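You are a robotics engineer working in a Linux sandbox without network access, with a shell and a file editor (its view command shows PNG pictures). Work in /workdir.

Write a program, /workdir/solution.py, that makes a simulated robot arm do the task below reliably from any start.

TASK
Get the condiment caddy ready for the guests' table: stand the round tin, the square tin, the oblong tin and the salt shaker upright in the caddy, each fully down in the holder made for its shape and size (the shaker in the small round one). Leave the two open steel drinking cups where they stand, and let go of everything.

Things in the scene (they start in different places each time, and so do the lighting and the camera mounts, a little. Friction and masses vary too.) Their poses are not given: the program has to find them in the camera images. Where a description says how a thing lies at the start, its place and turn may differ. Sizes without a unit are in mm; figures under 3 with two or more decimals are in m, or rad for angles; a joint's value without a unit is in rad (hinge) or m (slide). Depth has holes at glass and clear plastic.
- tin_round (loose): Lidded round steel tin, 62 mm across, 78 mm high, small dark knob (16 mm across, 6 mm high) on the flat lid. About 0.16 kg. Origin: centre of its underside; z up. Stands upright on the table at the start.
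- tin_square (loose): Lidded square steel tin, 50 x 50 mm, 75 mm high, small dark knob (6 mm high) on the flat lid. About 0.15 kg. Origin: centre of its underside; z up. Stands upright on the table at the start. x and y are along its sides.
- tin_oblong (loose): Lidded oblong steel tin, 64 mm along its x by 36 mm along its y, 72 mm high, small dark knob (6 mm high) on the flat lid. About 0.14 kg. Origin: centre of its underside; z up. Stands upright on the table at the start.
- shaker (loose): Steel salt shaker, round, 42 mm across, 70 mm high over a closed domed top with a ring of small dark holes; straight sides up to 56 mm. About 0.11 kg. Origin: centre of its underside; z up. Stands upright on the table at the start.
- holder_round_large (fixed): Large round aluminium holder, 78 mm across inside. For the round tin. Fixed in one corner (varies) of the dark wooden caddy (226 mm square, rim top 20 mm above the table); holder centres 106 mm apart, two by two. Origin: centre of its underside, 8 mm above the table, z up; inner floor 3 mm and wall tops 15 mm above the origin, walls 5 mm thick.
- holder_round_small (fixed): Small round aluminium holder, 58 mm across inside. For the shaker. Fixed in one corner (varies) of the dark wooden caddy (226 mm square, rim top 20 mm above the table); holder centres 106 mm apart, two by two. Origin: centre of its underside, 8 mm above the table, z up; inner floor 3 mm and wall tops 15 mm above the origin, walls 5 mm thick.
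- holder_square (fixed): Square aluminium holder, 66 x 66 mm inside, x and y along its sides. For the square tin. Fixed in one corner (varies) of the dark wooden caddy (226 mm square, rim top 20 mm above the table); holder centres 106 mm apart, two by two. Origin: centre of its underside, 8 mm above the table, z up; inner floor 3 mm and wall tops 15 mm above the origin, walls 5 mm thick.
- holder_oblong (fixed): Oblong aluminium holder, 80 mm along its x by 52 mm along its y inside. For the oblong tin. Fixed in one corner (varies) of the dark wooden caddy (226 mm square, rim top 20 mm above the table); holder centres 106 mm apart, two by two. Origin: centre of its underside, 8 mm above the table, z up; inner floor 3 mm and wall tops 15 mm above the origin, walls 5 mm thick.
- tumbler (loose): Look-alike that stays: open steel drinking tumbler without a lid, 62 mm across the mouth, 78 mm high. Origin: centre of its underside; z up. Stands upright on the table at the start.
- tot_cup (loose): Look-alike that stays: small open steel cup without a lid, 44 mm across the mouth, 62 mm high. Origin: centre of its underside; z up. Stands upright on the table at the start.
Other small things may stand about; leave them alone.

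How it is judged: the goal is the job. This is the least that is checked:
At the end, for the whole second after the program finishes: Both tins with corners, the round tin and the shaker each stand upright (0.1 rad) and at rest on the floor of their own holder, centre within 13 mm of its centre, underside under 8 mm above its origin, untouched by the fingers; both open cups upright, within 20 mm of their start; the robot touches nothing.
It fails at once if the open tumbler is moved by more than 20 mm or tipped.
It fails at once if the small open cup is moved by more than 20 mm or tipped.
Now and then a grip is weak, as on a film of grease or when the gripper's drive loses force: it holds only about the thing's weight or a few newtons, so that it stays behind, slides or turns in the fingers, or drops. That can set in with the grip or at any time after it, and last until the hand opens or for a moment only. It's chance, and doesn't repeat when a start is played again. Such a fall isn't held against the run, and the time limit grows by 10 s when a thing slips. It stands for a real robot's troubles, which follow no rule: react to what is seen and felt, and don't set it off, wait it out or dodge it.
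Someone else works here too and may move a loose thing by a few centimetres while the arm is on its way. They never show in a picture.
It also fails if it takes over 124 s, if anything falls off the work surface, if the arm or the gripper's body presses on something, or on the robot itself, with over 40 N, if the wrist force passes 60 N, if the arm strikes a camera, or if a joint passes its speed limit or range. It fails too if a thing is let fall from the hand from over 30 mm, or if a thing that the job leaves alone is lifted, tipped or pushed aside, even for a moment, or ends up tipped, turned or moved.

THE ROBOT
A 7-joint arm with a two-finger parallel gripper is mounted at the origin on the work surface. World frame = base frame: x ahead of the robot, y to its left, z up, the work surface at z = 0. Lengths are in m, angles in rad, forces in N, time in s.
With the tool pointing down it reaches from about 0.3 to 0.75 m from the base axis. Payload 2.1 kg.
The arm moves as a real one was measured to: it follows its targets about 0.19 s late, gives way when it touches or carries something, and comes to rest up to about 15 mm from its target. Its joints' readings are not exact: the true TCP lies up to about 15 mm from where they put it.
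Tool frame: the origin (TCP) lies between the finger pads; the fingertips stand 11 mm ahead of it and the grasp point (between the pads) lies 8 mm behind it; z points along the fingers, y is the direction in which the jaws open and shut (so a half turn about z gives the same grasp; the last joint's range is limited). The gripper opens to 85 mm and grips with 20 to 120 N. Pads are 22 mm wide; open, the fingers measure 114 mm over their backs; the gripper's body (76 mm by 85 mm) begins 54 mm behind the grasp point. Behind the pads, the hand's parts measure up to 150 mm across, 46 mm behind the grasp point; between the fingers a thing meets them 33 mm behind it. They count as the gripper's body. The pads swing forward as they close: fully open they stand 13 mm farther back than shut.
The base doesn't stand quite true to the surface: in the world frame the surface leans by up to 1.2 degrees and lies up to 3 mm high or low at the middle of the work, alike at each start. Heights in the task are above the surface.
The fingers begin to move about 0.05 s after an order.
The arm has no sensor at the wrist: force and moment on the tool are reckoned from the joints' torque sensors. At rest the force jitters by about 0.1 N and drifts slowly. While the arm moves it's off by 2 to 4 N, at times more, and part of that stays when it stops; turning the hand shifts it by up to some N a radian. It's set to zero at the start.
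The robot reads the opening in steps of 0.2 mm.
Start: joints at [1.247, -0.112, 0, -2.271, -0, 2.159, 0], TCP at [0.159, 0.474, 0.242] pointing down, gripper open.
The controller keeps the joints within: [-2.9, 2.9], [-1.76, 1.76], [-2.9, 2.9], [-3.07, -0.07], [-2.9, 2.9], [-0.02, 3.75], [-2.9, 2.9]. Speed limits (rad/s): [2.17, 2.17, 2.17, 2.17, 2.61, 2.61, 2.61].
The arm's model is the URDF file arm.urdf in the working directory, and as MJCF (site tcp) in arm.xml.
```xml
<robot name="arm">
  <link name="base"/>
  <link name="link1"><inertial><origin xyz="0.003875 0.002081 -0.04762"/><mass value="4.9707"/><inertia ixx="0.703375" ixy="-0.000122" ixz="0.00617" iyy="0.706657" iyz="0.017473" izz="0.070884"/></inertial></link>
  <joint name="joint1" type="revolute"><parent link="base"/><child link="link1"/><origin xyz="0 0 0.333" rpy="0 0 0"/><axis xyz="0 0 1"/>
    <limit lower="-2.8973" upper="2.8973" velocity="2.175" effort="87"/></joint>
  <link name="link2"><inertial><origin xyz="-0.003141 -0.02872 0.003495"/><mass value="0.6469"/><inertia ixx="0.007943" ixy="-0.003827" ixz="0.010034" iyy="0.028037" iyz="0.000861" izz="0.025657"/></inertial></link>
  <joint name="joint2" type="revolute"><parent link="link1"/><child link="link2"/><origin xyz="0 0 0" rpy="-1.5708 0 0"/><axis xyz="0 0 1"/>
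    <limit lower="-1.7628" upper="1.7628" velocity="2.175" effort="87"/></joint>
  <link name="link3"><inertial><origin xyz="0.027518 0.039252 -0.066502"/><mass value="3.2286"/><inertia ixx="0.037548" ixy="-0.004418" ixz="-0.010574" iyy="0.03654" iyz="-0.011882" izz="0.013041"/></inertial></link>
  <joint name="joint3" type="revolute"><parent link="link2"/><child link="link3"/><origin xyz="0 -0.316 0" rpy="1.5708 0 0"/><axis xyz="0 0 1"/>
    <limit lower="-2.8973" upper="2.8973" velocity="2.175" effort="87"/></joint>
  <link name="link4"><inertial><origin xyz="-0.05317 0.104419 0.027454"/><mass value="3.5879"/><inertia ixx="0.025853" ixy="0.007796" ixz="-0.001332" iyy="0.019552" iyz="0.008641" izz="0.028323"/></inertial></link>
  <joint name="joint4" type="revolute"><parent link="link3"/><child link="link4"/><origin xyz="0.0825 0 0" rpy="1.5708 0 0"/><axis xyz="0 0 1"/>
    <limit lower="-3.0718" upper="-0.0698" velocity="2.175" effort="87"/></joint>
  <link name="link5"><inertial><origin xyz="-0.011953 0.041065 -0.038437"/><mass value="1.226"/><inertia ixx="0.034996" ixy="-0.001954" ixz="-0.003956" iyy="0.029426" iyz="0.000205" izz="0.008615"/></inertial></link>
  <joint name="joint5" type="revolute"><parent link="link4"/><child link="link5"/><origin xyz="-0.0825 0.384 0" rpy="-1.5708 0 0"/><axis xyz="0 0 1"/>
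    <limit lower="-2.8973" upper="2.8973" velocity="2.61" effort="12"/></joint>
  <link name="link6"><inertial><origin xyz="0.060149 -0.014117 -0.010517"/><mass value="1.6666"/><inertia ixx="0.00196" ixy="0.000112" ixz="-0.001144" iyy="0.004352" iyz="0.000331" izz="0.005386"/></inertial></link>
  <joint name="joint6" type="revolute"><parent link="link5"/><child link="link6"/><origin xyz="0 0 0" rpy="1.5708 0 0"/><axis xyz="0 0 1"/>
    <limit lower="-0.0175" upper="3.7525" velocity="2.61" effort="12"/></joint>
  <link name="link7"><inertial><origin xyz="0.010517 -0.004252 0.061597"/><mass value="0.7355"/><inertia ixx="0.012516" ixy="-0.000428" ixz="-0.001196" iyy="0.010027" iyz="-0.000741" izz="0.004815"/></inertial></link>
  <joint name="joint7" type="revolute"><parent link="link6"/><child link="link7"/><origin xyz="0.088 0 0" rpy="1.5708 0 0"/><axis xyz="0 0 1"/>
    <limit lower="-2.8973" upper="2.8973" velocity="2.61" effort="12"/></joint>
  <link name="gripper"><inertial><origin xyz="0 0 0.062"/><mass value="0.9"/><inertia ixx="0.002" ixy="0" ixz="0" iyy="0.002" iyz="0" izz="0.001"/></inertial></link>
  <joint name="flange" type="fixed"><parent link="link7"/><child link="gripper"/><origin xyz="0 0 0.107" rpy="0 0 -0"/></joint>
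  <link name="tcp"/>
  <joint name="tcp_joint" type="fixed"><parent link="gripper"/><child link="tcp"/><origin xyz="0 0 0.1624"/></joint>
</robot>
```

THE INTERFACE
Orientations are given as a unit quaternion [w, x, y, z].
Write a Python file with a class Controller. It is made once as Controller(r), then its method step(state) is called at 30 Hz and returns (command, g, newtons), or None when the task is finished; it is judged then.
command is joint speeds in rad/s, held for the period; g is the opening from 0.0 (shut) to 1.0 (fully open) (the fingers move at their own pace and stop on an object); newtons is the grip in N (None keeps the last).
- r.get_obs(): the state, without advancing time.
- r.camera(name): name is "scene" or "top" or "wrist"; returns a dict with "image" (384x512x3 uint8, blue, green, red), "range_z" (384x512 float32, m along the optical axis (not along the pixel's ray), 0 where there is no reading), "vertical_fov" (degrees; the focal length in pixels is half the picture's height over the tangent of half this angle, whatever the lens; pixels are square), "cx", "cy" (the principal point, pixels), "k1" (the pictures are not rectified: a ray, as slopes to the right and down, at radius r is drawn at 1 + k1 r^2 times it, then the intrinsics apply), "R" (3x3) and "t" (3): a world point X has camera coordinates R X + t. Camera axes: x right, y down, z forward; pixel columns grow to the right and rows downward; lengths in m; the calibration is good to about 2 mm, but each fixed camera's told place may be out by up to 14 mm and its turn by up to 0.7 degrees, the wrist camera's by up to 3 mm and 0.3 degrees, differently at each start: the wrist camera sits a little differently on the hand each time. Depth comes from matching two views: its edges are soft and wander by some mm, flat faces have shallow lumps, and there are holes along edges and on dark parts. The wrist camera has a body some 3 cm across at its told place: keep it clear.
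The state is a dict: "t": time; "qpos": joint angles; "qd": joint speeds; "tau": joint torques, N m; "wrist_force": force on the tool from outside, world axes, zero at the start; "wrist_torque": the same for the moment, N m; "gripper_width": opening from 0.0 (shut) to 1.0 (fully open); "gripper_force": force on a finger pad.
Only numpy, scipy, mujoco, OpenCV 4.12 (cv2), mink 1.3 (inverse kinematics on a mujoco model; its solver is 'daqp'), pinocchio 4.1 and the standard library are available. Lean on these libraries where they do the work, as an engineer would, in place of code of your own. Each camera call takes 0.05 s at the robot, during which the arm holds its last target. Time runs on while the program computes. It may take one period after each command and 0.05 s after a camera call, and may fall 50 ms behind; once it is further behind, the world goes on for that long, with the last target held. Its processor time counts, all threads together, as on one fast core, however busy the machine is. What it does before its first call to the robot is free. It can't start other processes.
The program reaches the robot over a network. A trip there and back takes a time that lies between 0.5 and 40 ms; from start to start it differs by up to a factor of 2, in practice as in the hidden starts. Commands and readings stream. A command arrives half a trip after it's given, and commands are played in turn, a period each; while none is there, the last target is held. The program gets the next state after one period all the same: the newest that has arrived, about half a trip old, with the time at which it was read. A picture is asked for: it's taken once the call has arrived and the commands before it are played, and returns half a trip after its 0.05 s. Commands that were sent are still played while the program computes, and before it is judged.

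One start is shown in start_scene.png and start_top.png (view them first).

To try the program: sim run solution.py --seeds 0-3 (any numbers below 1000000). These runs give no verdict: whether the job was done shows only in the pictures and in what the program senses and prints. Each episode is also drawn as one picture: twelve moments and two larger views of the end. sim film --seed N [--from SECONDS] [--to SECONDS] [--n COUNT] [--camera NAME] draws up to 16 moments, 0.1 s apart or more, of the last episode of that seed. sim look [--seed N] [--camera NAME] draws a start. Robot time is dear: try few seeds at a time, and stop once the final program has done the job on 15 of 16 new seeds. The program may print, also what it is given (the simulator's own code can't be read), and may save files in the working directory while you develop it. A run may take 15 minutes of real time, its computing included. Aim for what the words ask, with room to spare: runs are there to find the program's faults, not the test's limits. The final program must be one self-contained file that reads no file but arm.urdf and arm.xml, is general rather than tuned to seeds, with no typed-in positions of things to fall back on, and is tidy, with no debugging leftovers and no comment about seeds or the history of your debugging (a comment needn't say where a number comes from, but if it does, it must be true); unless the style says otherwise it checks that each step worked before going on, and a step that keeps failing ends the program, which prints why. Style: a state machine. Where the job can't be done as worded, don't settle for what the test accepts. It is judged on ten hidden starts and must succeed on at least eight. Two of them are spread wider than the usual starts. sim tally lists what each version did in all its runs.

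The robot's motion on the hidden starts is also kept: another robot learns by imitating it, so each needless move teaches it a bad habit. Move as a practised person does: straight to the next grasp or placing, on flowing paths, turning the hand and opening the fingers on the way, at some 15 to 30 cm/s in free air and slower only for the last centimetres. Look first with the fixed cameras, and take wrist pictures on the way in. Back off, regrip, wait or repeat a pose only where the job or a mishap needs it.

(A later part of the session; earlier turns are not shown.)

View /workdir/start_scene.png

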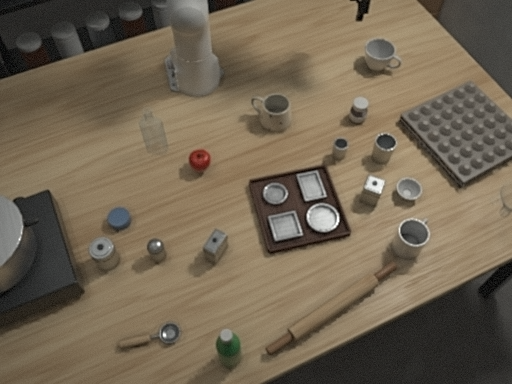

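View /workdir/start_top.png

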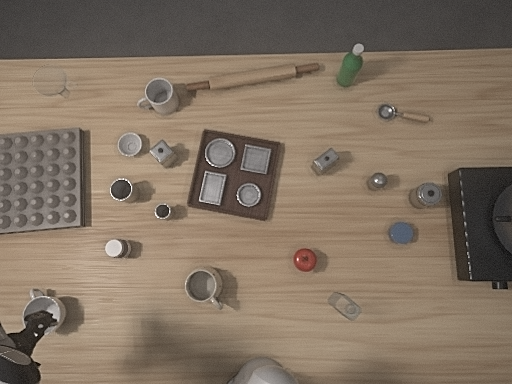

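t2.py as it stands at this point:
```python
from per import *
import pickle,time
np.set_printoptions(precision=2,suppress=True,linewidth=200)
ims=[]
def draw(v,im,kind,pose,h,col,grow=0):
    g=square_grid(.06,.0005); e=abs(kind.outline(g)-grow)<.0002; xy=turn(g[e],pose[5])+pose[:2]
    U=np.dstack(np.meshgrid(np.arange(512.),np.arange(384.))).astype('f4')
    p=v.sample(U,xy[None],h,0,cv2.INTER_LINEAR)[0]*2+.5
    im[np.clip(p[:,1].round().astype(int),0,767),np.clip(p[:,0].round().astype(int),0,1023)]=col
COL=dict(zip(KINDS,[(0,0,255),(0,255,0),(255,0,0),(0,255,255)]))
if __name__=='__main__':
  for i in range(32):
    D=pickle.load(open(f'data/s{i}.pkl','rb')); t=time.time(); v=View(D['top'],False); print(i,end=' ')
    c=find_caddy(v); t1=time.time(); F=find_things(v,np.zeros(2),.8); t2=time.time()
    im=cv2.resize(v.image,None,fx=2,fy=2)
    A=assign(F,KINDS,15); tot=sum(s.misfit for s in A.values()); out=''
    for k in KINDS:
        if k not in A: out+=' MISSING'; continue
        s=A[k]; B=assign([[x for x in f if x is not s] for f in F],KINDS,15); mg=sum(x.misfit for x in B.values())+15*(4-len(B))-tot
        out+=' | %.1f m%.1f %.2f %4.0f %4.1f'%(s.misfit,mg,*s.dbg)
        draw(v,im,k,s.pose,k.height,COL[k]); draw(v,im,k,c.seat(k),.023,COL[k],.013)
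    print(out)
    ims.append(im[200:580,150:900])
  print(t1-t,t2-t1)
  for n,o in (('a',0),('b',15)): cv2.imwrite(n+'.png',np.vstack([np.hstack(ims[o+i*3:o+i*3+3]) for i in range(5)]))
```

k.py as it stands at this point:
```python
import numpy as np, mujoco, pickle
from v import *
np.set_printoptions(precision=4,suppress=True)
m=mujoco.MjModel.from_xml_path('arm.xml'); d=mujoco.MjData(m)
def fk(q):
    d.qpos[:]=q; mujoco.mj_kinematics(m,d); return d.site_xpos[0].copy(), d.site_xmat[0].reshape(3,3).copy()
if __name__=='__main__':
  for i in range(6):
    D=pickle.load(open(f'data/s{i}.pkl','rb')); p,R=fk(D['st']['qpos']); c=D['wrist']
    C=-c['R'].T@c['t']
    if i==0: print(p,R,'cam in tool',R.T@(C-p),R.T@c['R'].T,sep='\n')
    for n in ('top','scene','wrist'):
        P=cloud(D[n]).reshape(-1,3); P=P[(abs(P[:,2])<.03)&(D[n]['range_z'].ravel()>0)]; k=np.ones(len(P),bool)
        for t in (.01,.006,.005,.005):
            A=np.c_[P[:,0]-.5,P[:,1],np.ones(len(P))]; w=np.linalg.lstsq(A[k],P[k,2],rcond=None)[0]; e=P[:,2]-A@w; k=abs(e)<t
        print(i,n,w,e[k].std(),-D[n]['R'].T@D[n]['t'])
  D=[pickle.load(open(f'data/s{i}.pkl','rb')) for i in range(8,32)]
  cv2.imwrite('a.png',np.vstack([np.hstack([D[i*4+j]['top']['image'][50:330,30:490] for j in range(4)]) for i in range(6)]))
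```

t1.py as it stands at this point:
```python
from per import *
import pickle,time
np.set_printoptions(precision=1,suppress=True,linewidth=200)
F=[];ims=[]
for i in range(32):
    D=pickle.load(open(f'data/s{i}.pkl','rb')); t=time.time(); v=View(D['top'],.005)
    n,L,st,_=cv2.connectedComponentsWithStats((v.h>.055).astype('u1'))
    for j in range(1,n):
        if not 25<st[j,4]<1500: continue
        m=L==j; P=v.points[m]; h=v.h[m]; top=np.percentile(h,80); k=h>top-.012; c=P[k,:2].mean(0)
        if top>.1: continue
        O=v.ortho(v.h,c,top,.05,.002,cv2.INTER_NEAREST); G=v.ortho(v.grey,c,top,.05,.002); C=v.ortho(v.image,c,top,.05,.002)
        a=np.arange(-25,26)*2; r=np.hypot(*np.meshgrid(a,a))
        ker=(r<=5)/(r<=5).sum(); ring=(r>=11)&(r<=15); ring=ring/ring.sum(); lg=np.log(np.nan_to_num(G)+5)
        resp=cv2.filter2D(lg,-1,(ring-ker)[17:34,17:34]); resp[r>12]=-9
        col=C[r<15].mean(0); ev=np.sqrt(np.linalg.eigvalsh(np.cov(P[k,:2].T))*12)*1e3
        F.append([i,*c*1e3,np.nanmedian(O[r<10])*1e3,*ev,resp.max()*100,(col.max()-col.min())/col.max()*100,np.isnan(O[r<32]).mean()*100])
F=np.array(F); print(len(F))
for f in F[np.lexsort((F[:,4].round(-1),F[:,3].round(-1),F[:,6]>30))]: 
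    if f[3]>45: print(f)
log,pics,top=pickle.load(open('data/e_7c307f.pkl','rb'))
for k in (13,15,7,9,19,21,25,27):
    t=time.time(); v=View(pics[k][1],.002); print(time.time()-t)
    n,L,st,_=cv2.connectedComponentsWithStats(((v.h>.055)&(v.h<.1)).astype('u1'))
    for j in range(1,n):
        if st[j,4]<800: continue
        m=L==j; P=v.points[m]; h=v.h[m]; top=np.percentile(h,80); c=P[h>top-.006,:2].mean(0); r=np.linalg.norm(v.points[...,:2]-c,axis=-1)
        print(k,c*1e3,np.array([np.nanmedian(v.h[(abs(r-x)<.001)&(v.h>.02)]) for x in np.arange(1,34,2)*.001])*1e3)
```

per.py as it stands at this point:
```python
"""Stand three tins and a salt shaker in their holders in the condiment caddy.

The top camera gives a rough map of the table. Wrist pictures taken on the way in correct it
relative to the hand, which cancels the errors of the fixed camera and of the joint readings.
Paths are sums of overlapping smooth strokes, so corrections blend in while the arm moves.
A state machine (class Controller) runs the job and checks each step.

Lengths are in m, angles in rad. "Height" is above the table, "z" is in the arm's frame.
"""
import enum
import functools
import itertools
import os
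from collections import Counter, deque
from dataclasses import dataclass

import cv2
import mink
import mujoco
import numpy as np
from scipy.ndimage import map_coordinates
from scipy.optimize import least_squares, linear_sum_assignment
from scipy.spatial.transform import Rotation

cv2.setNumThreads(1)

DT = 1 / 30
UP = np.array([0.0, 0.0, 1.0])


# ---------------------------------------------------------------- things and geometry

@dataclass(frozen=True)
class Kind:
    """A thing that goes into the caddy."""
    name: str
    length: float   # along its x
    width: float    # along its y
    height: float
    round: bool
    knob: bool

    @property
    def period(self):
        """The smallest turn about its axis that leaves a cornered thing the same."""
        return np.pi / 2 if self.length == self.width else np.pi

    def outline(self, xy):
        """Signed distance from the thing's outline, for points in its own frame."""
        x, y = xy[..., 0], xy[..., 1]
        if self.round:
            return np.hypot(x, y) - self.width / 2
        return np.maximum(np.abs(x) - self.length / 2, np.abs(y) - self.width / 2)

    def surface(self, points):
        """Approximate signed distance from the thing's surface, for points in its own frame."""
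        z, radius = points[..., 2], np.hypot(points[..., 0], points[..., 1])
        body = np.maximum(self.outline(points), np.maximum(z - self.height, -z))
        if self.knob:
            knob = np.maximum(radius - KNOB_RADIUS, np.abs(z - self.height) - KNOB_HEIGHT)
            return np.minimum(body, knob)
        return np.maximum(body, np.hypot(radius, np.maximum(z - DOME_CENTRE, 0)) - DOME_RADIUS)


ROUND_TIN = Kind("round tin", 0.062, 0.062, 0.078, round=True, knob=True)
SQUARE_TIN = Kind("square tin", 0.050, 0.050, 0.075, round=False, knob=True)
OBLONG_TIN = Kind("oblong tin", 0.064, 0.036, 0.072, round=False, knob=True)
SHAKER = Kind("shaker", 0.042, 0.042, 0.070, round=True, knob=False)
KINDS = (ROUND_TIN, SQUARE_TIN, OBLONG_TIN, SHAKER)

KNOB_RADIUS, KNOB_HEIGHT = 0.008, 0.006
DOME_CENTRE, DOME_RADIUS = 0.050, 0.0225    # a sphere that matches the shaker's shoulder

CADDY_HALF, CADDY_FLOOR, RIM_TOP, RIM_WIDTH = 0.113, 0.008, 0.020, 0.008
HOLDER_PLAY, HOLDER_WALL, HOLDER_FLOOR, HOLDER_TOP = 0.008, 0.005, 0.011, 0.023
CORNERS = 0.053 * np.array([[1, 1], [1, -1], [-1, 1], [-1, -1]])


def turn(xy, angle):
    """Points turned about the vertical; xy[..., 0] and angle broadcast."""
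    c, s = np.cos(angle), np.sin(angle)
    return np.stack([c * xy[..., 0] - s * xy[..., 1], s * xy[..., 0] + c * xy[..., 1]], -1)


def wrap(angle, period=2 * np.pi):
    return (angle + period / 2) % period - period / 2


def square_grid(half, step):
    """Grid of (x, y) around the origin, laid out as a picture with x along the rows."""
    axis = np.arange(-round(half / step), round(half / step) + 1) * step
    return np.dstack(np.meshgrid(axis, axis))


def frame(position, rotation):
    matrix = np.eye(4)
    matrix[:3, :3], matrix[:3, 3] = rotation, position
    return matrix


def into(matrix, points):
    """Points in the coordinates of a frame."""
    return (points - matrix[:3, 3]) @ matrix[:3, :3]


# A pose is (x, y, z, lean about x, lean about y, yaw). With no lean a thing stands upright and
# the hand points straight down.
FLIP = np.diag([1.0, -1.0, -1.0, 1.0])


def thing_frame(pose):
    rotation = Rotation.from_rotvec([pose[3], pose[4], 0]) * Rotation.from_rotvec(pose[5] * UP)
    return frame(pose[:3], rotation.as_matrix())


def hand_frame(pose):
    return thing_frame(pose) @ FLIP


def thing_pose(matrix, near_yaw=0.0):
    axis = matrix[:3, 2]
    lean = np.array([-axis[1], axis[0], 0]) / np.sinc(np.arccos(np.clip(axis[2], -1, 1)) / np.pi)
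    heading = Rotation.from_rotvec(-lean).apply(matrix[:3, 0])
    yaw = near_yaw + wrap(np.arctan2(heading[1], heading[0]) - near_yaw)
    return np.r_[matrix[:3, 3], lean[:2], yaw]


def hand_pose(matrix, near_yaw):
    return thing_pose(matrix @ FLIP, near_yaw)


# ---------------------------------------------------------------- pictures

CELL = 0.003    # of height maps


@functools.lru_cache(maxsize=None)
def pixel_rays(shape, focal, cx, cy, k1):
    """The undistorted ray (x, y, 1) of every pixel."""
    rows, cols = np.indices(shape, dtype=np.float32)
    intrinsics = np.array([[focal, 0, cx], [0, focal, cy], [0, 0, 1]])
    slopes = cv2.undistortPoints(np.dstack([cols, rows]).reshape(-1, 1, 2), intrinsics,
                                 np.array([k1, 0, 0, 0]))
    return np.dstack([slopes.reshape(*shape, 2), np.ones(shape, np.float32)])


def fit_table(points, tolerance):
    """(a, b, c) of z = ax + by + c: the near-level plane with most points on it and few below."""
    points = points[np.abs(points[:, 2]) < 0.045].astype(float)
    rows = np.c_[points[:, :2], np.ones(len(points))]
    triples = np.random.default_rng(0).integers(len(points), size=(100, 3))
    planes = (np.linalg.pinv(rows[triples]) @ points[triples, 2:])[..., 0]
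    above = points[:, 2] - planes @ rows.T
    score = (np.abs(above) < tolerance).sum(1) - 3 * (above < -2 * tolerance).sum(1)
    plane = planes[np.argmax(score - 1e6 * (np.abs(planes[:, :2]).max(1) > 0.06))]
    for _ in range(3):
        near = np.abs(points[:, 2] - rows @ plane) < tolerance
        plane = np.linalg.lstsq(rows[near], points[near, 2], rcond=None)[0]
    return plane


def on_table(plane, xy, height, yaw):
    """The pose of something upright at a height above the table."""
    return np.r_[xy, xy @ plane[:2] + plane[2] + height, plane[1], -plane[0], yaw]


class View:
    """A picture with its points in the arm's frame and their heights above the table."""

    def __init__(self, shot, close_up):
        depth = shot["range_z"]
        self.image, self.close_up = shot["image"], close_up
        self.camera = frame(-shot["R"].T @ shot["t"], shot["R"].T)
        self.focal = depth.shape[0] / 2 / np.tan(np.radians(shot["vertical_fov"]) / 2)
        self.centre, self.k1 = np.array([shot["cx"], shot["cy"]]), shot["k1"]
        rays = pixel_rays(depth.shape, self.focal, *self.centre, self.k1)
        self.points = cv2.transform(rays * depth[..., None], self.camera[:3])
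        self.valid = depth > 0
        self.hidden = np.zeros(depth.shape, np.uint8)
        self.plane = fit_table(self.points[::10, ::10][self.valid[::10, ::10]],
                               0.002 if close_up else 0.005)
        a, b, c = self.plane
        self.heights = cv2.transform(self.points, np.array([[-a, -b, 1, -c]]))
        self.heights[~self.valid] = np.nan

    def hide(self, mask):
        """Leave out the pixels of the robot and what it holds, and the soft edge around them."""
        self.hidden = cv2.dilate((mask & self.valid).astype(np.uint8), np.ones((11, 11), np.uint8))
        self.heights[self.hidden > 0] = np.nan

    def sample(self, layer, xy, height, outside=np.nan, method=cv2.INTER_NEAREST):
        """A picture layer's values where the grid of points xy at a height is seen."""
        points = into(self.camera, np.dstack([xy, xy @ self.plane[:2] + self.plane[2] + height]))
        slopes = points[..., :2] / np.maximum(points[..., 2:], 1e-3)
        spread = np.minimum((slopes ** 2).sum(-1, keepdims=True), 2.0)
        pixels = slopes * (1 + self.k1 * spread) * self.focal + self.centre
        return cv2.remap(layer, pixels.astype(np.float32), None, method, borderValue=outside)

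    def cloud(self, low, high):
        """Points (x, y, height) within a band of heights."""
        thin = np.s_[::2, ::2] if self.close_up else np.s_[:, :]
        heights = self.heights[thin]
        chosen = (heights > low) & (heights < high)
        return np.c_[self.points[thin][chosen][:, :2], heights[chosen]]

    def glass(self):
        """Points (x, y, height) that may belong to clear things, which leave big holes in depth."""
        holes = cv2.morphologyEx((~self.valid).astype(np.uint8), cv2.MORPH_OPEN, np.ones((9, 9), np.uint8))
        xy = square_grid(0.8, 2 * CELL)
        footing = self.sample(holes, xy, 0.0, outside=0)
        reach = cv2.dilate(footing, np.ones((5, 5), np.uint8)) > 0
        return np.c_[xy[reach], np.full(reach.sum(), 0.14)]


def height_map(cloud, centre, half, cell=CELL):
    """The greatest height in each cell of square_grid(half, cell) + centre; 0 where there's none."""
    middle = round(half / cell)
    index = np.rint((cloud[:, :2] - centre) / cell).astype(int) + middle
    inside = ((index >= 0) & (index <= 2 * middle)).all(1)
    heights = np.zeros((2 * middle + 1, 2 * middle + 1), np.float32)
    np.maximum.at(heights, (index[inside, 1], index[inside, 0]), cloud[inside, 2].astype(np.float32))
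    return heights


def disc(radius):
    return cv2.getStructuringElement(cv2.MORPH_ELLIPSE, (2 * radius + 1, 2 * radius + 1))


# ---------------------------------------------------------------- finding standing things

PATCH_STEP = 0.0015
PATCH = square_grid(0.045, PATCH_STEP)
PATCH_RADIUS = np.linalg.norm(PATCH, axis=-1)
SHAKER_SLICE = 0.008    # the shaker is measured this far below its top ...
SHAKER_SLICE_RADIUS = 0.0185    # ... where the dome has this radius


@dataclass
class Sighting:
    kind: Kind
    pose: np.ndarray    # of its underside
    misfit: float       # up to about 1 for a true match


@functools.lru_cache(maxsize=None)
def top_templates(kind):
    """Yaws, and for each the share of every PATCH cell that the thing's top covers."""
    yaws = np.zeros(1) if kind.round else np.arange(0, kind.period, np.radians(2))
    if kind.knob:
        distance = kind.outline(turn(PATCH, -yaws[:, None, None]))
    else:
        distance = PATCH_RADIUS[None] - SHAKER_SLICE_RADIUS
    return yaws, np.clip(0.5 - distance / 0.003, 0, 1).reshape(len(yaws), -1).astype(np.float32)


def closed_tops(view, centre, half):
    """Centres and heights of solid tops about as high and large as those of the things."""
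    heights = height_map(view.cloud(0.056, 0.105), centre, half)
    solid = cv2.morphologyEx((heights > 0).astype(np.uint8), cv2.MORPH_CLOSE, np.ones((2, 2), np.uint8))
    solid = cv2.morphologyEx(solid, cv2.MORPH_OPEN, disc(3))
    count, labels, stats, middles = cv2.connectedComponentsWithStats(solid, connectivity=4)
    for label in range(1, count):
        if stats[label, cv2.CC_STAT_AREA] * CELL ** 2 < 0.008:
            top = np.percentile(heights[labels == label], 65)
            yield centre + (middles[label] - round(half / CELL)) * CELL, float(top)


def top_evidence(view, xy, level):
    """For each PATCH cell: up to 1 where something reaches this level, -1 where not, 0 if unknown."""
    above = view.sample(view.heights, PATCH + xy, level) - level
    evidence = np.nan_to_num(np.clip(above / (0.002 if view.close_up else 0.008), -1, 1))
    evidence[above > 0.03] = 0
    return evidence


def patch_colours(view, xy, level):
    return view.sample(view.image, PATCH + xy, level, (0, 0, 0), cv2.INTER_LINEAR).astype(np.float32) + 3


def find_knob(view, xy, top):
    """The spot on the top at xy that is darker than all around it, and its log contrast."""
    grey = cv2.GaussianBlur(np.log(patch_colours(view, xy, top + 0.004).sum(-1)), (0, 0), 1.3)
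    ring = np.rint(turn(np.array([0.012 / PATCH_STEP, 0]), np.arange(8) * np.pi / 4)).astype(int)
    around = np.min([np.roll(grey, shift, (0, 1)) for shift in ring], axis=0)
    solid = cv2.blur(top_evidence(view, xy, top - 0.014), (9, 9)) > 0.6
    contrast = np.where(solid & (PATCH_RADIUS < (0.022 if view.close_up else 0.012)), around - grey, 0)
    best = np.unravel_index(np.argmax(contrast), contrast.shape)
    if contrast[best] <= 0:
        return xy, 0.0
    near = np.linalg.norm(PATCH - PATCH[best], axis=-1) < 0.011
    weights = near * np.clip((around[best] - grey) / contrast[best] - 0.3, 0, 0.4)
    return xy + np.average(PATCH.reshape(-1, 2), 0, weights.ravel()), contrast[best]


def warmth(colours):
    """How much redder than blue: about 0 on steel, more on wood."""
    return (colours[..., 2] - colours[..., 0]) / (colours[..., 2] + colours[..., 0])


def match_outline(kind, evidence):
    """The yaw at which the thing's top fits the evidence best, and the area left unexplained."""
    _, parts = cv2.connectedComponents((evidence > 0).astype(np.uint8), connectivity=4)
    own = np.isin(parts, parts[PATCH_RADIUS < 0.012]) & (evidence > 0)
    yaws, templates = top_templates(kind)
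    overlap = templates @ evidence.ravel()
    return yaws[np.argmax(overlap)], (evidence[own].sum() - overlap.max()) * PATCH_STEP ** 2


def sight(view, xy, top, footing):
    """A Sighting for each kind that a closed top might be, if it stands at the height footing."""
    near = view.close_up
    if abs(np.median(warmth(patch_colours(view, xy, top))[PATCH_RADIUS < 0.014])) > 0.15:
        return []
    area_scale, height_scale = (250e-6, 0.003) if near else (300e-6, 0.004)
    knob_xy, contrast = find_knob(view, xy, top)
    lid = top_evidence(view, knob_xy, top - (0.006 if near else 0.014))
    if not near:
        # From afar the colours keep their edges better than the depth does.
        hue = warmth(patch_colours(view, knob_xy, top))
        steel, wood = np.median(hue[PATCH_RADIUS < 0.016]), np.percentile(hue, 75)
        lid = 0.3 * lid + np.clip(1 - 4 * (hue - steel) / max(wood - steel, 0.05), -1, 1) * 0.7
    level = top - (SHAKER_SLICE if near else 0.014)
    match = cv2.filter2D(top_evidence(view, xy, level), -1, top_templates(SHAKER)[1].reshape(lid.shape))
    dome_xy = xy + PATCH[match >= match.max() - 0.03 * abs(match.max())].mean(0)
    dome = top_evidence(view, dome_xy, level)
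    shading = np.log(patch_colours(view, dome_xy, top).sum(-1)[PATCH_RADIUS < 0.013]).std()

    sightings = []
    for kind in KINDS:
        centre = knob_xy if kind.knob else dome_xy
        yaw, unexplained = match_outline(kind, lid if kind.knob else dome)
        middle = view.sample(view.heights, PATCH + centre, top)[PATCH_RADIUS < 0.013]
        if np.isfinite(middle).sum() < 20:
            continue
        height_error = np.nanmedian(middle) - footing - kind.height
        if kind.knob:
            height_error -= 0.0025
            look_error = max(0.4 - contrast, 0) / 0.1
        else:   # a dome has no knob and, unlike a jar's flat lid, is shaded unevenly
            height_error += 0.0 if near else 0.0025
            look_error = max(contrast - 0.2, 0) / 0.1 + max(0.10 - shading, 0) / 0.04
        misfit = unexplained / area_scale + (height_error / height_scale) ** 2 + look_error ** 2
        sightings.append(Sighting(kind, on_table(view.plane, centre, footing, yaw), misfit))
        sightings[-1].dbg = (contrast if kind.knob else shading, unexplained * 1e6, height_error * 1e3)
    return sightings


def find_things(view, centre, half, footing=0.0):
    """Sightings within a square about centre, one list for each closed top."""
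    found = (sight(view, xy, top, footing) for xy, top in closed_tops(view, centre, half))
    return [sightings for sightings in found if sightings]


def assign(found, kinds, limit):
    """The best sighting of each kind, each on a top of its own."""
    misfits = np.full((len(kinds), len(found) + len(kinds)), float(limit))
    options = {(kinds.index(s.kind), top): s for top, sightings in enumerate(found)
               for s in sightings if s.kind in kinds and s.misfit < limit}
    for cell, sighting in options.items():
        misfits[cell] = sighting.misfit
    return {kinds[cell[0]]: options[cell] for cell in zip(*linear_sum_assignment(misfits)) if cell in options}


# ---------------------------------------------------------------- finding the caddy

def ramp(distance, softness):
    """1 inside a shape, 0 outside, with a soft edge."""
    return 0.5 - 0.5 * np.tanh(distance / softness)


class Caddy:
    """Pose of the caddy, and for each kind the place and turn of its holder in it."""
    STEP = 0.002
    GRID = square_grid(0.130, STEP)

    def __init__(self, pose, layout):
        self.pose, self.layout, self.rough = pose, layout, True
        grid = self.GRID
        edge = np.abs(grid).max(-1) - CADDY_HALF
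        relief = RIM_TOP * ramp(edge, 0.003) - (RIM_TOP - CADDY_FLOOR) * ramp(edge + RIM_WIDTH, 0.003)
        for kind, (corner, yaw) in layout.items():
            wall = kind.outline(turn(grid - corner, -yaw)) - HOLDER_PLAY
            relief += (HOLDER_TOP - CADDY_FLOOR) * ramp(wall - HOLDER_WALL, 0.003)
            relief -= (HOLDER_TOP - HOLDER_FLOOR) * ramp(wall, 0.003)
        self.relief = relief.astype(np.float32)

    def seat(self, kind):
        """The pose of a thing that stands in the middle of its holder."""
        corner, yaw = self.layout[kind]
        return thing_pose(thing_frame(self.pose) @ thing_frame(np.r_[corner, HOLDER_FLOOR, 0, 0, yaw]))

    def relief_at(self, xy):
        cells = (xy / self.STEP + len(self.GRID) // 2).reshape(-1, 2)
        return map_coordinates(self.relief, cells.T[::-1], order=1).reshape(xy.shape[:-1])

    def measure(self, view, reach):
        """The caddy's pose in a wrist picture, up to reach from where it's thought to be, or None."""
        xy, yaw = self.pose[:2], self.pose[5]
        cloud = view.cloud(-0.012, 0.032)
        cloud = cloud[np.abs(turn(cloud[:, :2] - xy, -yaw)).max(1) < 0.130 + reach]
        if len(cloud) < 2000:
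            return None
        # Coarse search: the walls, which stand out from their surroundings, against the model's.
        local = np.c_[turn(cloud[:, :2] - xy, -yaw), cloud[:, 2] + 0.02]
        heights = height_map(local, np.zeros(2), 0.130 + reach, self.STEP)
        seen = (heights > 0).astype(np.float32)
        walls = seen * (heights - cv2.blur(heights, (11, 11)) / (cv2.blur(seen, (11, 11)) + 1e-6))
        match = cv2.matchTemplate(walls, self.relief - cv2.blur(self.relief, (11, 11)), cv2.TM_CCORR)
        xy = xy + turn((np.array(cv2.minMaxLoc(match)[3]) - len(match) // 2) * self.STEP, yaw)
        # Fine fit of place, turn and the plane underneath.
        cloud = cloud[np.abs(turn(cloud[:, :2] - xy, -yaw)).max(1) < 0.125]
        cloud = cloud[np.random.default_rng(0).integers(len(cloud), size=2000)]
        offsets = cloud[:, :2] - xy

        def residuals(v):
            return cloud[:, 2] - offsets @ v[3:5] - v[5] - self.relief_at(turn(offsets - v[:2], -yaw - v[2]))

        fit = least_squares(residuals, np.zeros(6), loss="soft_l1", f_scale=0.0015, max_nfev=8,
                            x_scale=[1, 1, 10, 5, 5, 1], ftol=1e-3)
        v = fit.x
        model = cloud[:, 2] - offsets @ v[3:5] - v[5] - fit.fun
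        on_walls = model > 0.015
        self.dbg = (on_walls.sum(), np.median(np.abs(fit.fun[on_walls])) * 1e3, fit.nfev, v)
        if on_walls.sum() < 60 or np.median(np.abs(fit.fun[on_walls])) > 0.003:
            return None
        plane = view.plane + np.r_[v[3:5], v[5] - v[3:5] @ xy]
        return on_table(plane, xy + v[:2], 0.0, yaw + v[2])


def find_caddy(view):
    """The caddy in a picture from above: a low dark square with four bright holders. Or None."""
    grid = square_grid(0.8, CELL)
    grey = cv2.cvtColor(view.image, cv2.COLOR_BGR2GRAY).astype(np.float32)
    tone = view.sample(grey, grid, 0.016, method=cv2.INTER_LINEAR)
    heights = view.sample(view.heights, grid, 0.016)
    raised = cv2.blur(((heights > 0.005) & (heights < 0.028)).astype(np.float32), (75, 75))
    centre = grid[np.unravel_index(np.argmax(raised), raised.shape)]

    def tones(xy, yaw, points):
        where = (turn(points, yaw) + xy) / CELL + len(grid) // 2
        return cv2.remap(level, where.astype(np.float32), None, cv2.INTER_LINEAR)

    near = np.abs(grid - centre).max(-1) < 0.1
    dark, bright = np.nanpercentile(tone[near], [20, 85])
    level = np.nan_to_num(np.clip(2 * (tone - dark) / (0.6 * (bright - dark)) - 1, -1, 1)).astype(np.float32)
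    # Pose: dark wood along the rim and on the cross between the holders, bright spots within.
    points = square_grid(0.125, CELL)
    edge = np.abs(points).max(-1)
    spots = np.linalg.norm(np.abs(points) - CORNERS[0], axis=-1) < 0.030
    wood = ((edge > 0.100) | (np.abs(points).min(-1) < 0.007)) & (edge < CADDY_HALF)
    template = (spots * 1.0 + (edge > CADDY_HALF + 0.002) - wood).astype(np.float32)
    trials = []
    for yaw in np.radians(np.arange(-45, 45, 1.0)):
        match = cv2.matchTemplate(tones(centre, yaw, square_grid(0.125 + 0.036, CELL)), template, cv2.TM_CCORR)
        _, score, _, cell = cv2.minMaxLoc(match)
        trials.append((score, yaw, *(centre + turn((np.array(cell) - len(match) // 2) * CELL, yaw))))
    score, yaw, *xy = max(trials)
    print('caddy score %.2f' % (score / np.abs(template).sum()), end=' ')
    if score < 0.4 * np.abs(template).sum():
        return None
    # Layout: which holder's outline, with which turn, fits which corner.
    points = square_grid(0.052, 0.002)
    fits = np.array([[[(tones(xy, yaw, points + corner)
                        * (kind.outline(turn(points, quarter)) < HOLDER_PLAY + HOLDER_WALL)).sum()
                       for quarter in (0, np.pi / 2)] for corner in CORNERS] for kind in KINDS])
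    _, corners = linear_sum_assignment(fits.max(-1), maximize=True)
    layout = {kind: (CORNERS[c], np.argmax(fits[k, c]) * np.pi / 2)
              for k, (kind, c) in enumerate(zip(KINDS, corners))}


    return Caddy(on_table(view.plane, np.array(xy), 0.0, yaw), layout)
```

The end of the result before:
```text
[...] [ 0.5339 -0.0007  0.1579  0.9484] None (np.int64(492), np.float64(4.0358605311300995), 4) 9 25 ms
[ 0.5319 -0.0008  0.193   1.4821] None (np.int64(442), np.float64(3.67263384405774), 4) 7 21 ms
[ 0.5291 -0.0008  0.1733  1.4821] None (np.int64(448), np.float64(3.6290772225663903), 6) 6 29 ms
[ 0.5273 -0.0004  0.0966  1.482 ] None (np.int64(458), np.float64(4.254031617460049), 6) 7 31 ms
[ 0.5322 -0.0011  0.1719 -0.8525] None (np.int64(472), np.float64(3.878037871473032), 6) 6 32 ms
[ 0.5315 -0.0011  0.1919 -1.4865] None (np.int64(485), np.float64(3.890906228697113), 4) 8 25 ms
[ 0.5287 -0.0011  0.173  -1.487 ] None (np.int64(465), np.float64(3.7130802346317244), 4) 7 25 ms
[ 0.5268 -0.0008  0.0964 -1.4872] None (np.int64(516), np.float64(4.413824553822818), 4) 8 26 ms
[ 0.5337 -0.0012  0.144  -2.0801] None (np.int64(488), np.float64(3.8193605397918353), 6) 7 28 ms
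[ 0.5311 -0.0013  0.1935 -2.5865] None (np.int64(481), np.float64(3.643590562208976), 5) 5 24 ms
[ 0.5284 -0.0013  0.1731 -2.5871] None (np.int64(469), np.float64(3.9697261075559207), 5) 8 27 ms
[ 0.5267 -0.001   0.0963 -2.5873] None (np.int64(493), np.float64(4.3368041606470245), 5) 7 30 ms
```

```bash
cd /workdir; sed -i 's/np.median(np.abs(fit.fun\[on_walls\])) > 0.003/np.median(np.abs(fit.fun[on_walls])) > 0.03/' per.py; cat > t4.py <<'E'
from t2 import *
import k as K
log,pics,top=pickle.load(open(f'data/e_7c307f.pkl','rb')); cad=find_caddy(View(top,False)); ims=[]
for j in (-15,-13,-9):
    v=View(pics[j][1],True); p=cad.measure(v,.05); print(p,cad.dbg)
    L=into(thing_frame(p),v.points[v.valid]); L=L[L[:,2]<.04]
    b=np.arange(-14,16,1.5)*1e-3
    prof=lambda d,m:np.array([np.median(L[m&(abs(d-x)<.00075),2]) for x in b])*1e3
    print(b*1e3); print('rim',prof(abs(L[:,:2]).max(1)-.113,L[:,2]<1))
    for k,(c,y) in cad.layout.items(): print(k.name[:3],prof(k.outline(turn(L[:,:2]-c,-y))-.008,L[:,2]<1))
    im=cv2.resize(v.image,None,fx=2,fy=2); cad2=Caddy(p,cad.layout); v.plane=np.r_[-p[4],p[3],p[2]+p[4]*p[0]-p[3]*p[1]]
    for k in KINDS: draw(v,im,k,cad2.seat(k),.023,COL[k],.013);draw(v,im,k,cad2.seat(k),.023,COL[k],.008)
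    ims.append(im)
cv2.imwrite('a.png',np.hstack(ims[:2]))
E
python t4.py 2>/dev/null
```

View /workdir/a.png

```text
caddy score 0.88 [ 0.5303 -0.0105  0.0074 -0.0067 -0.0217  0.2523] (np.int64(469), np.float64(4.009006093620641), 4, array([ 0.0018, -0.0005,  0.0254,  0.0066,  0.0045,  0.0002]))
[-14.  -12.5 -11.   -9.5  -8.   -6.5  -5.   -3.5  -2.   -0.5   1.    2.5   4.    5.5   7.    8.5  10.   11.5  13.   14.5]
rim [ 7.995   7.8286  7.7309  7.7184  7.6954  7.8252  8.5025 13.1477 18.0195 19.1929 18.2696 16.266  13.1     9.299   4.8293  1.9785  1.162   0.7228  0.5864  0.4864]
rou [10.9035 10.8826 10.8245 10.8271 10.8288 10.9341 10.8493 11.0423 12.1877 17.3113 21.0704 21.4131 19.3956 15.0924 10.833   8.8811  8.1803  7.8853  7.764   7.8143]
squ [12.2968 12.1745 12.1865 12.1782 12.2452 12.2522 12.3407 12.6249 13.4935 17.5202 20.9929 21.2771 18.4984 11.1974  8.317   7.76    7.7909  7.6699  7.5653  7.5062]
obl [12.2027 12.0063 12.132  11.9951 12.1148 12.1695 12.4299 12.4698 13.3127 17.0076 20.3288 20.7926 17.4237 12.8478  9.0759  7.8559  7.3805  7.253   7.2777  7.3499]
sha [11.1903 11.2766 11.1231 11.0704 11.05   11.0247 11.2344 11.5867 12.8619 18.0734 21.7419 21.7446 18.7579 11.9641  9.1867  8.6965  8.4069  8.2405  8.0919  7.9823]
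[ 0.5284 -0.0062  0.007  -0.0043 -0.0229  0.2448] (np.int64(514), np.float64(4.422430237711356), 4, array([ 0.0007, -0.0002,  0.0179,  0.007 ,  0.0022,  0.0003]))
[-14.  -12.5 -11.   -9.5  -8.   -6.5  -5.   -3.5  -2.   -0.5   1.    2.5   4.    5.5   7.    8.5  10.   11.5  13.   14.5]
rim [ 8.0614  7.9741  7.9273  7.9478  8.0047  8.0922 10.7476 15.4861 17.223  19.2043 18.6927 17.2716 14.0892  8.3157  1.8678  1.225   1.1619  1.1514  0.6924  0.4379]
rou [10.9865 10.9996 10.9968 10.9663 11.025  10.8617 10.9612 10.9499 12.1779 17.4116 21.2627 22.1496 21.4408 16.6756 10.5201  8.6836  8.3058  8.0649  7.8935  7.8403]
squ [12.1628 12.0326 12.082  12.1179 12.1356 12.1359 12.0874 12.296  12.7478 16.8645 19.7585 20.1162 18.7621 10.0601  7.509   7.3986  7.3669  7.3811  7.5192  7.4749]
obl [12.1495 12.1222 12.1613 12.2201 12.2994 12.3    12.3143 12.3345 12.7699 16.7811 20.8984 21.5284 18.0304 11.1482  8.0031  7.4485  7.4638  7.3663  7.2134  7.2104]
sha [11.0469 10.9398 11.0438 11.0054 11.0434 11.1    11.246  11.4482 13.3073 19.2525 20.7351 20.5472 19.4042 11.6184  8.7156  8.2908  8.1612  8.1471  8.1232  8.0391]
[ 0.5302 -0.0039  0.0068 -0.0025 -0.0232  0.2482] (np.int64(512), np.float64(4.246540621235051), 5, array([-0.0009, -0.0007,  0.0213,  0.0083,  0.0028,  0.0002]))
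[-14.  -12.5 -11.   -9.5  -8.   -6.5  -5.   -3.5  -2.   -0.5   1.    2.5   4.    5.5   7.    8.5  10.   11.5  13.   14.5]
rim [ 7.8415  7.8488  7.8616  7.7473  7.6619  7.802   9.9402 13.8081 17.2918 18.8924 18.7487 17.2901 14.1591 10.9111  5.8193  0.7534  0.1451  0.5375  0.5945  0.5398]
rou [11.0419 11.0367 11.0319 11.1318 11.1704 11.1795 11.3321 11.6092 14.4834 18.9468 21.6816 22.2606 20.1055 14.8614  8.6688  8.1968  8.119   8.1194  8.0757  8.0526]
squ [12.2694 12.2602 12.2657 12.1534 12.2249 12.1554 12.2802 12.2056 12.383  15.6184 20.4435 21.4757 19.0083 12.2322  8.2423  7.6545  7.5839  7.4751  7.3533  7.321 ]
obl [12.2222 12.2813 12.2672 12.3509 12.318  12.4442 12.643  12.7637 12.9471 17.0122 20.2394 21.733  19.9907 13.0084  7.6426  7.5985  7.5071  7.5154  7.5527  7.4818]
sha [11.0386 11.0502 10.9995 11.0194 11.0374 11.1456 11.1053 11.1807 12.0943 16.9024 21.3651 22.126  21.8539 17.0455 10.6199  8.4957  8.061   7.9619  7.9909  8.0118]
```

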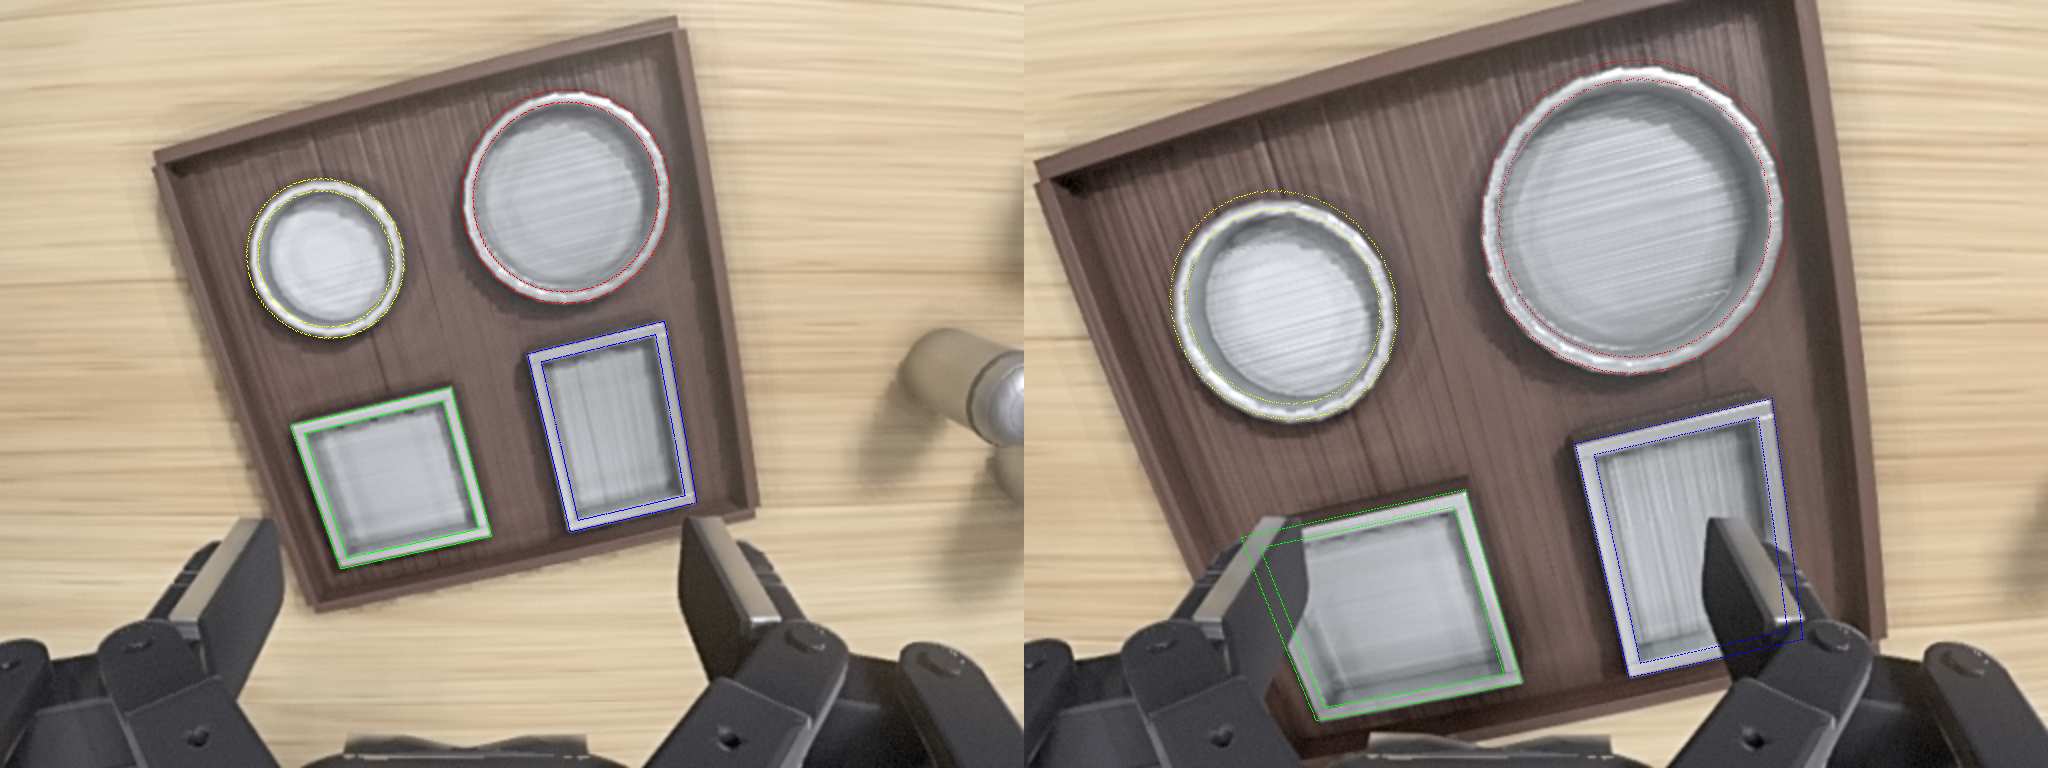

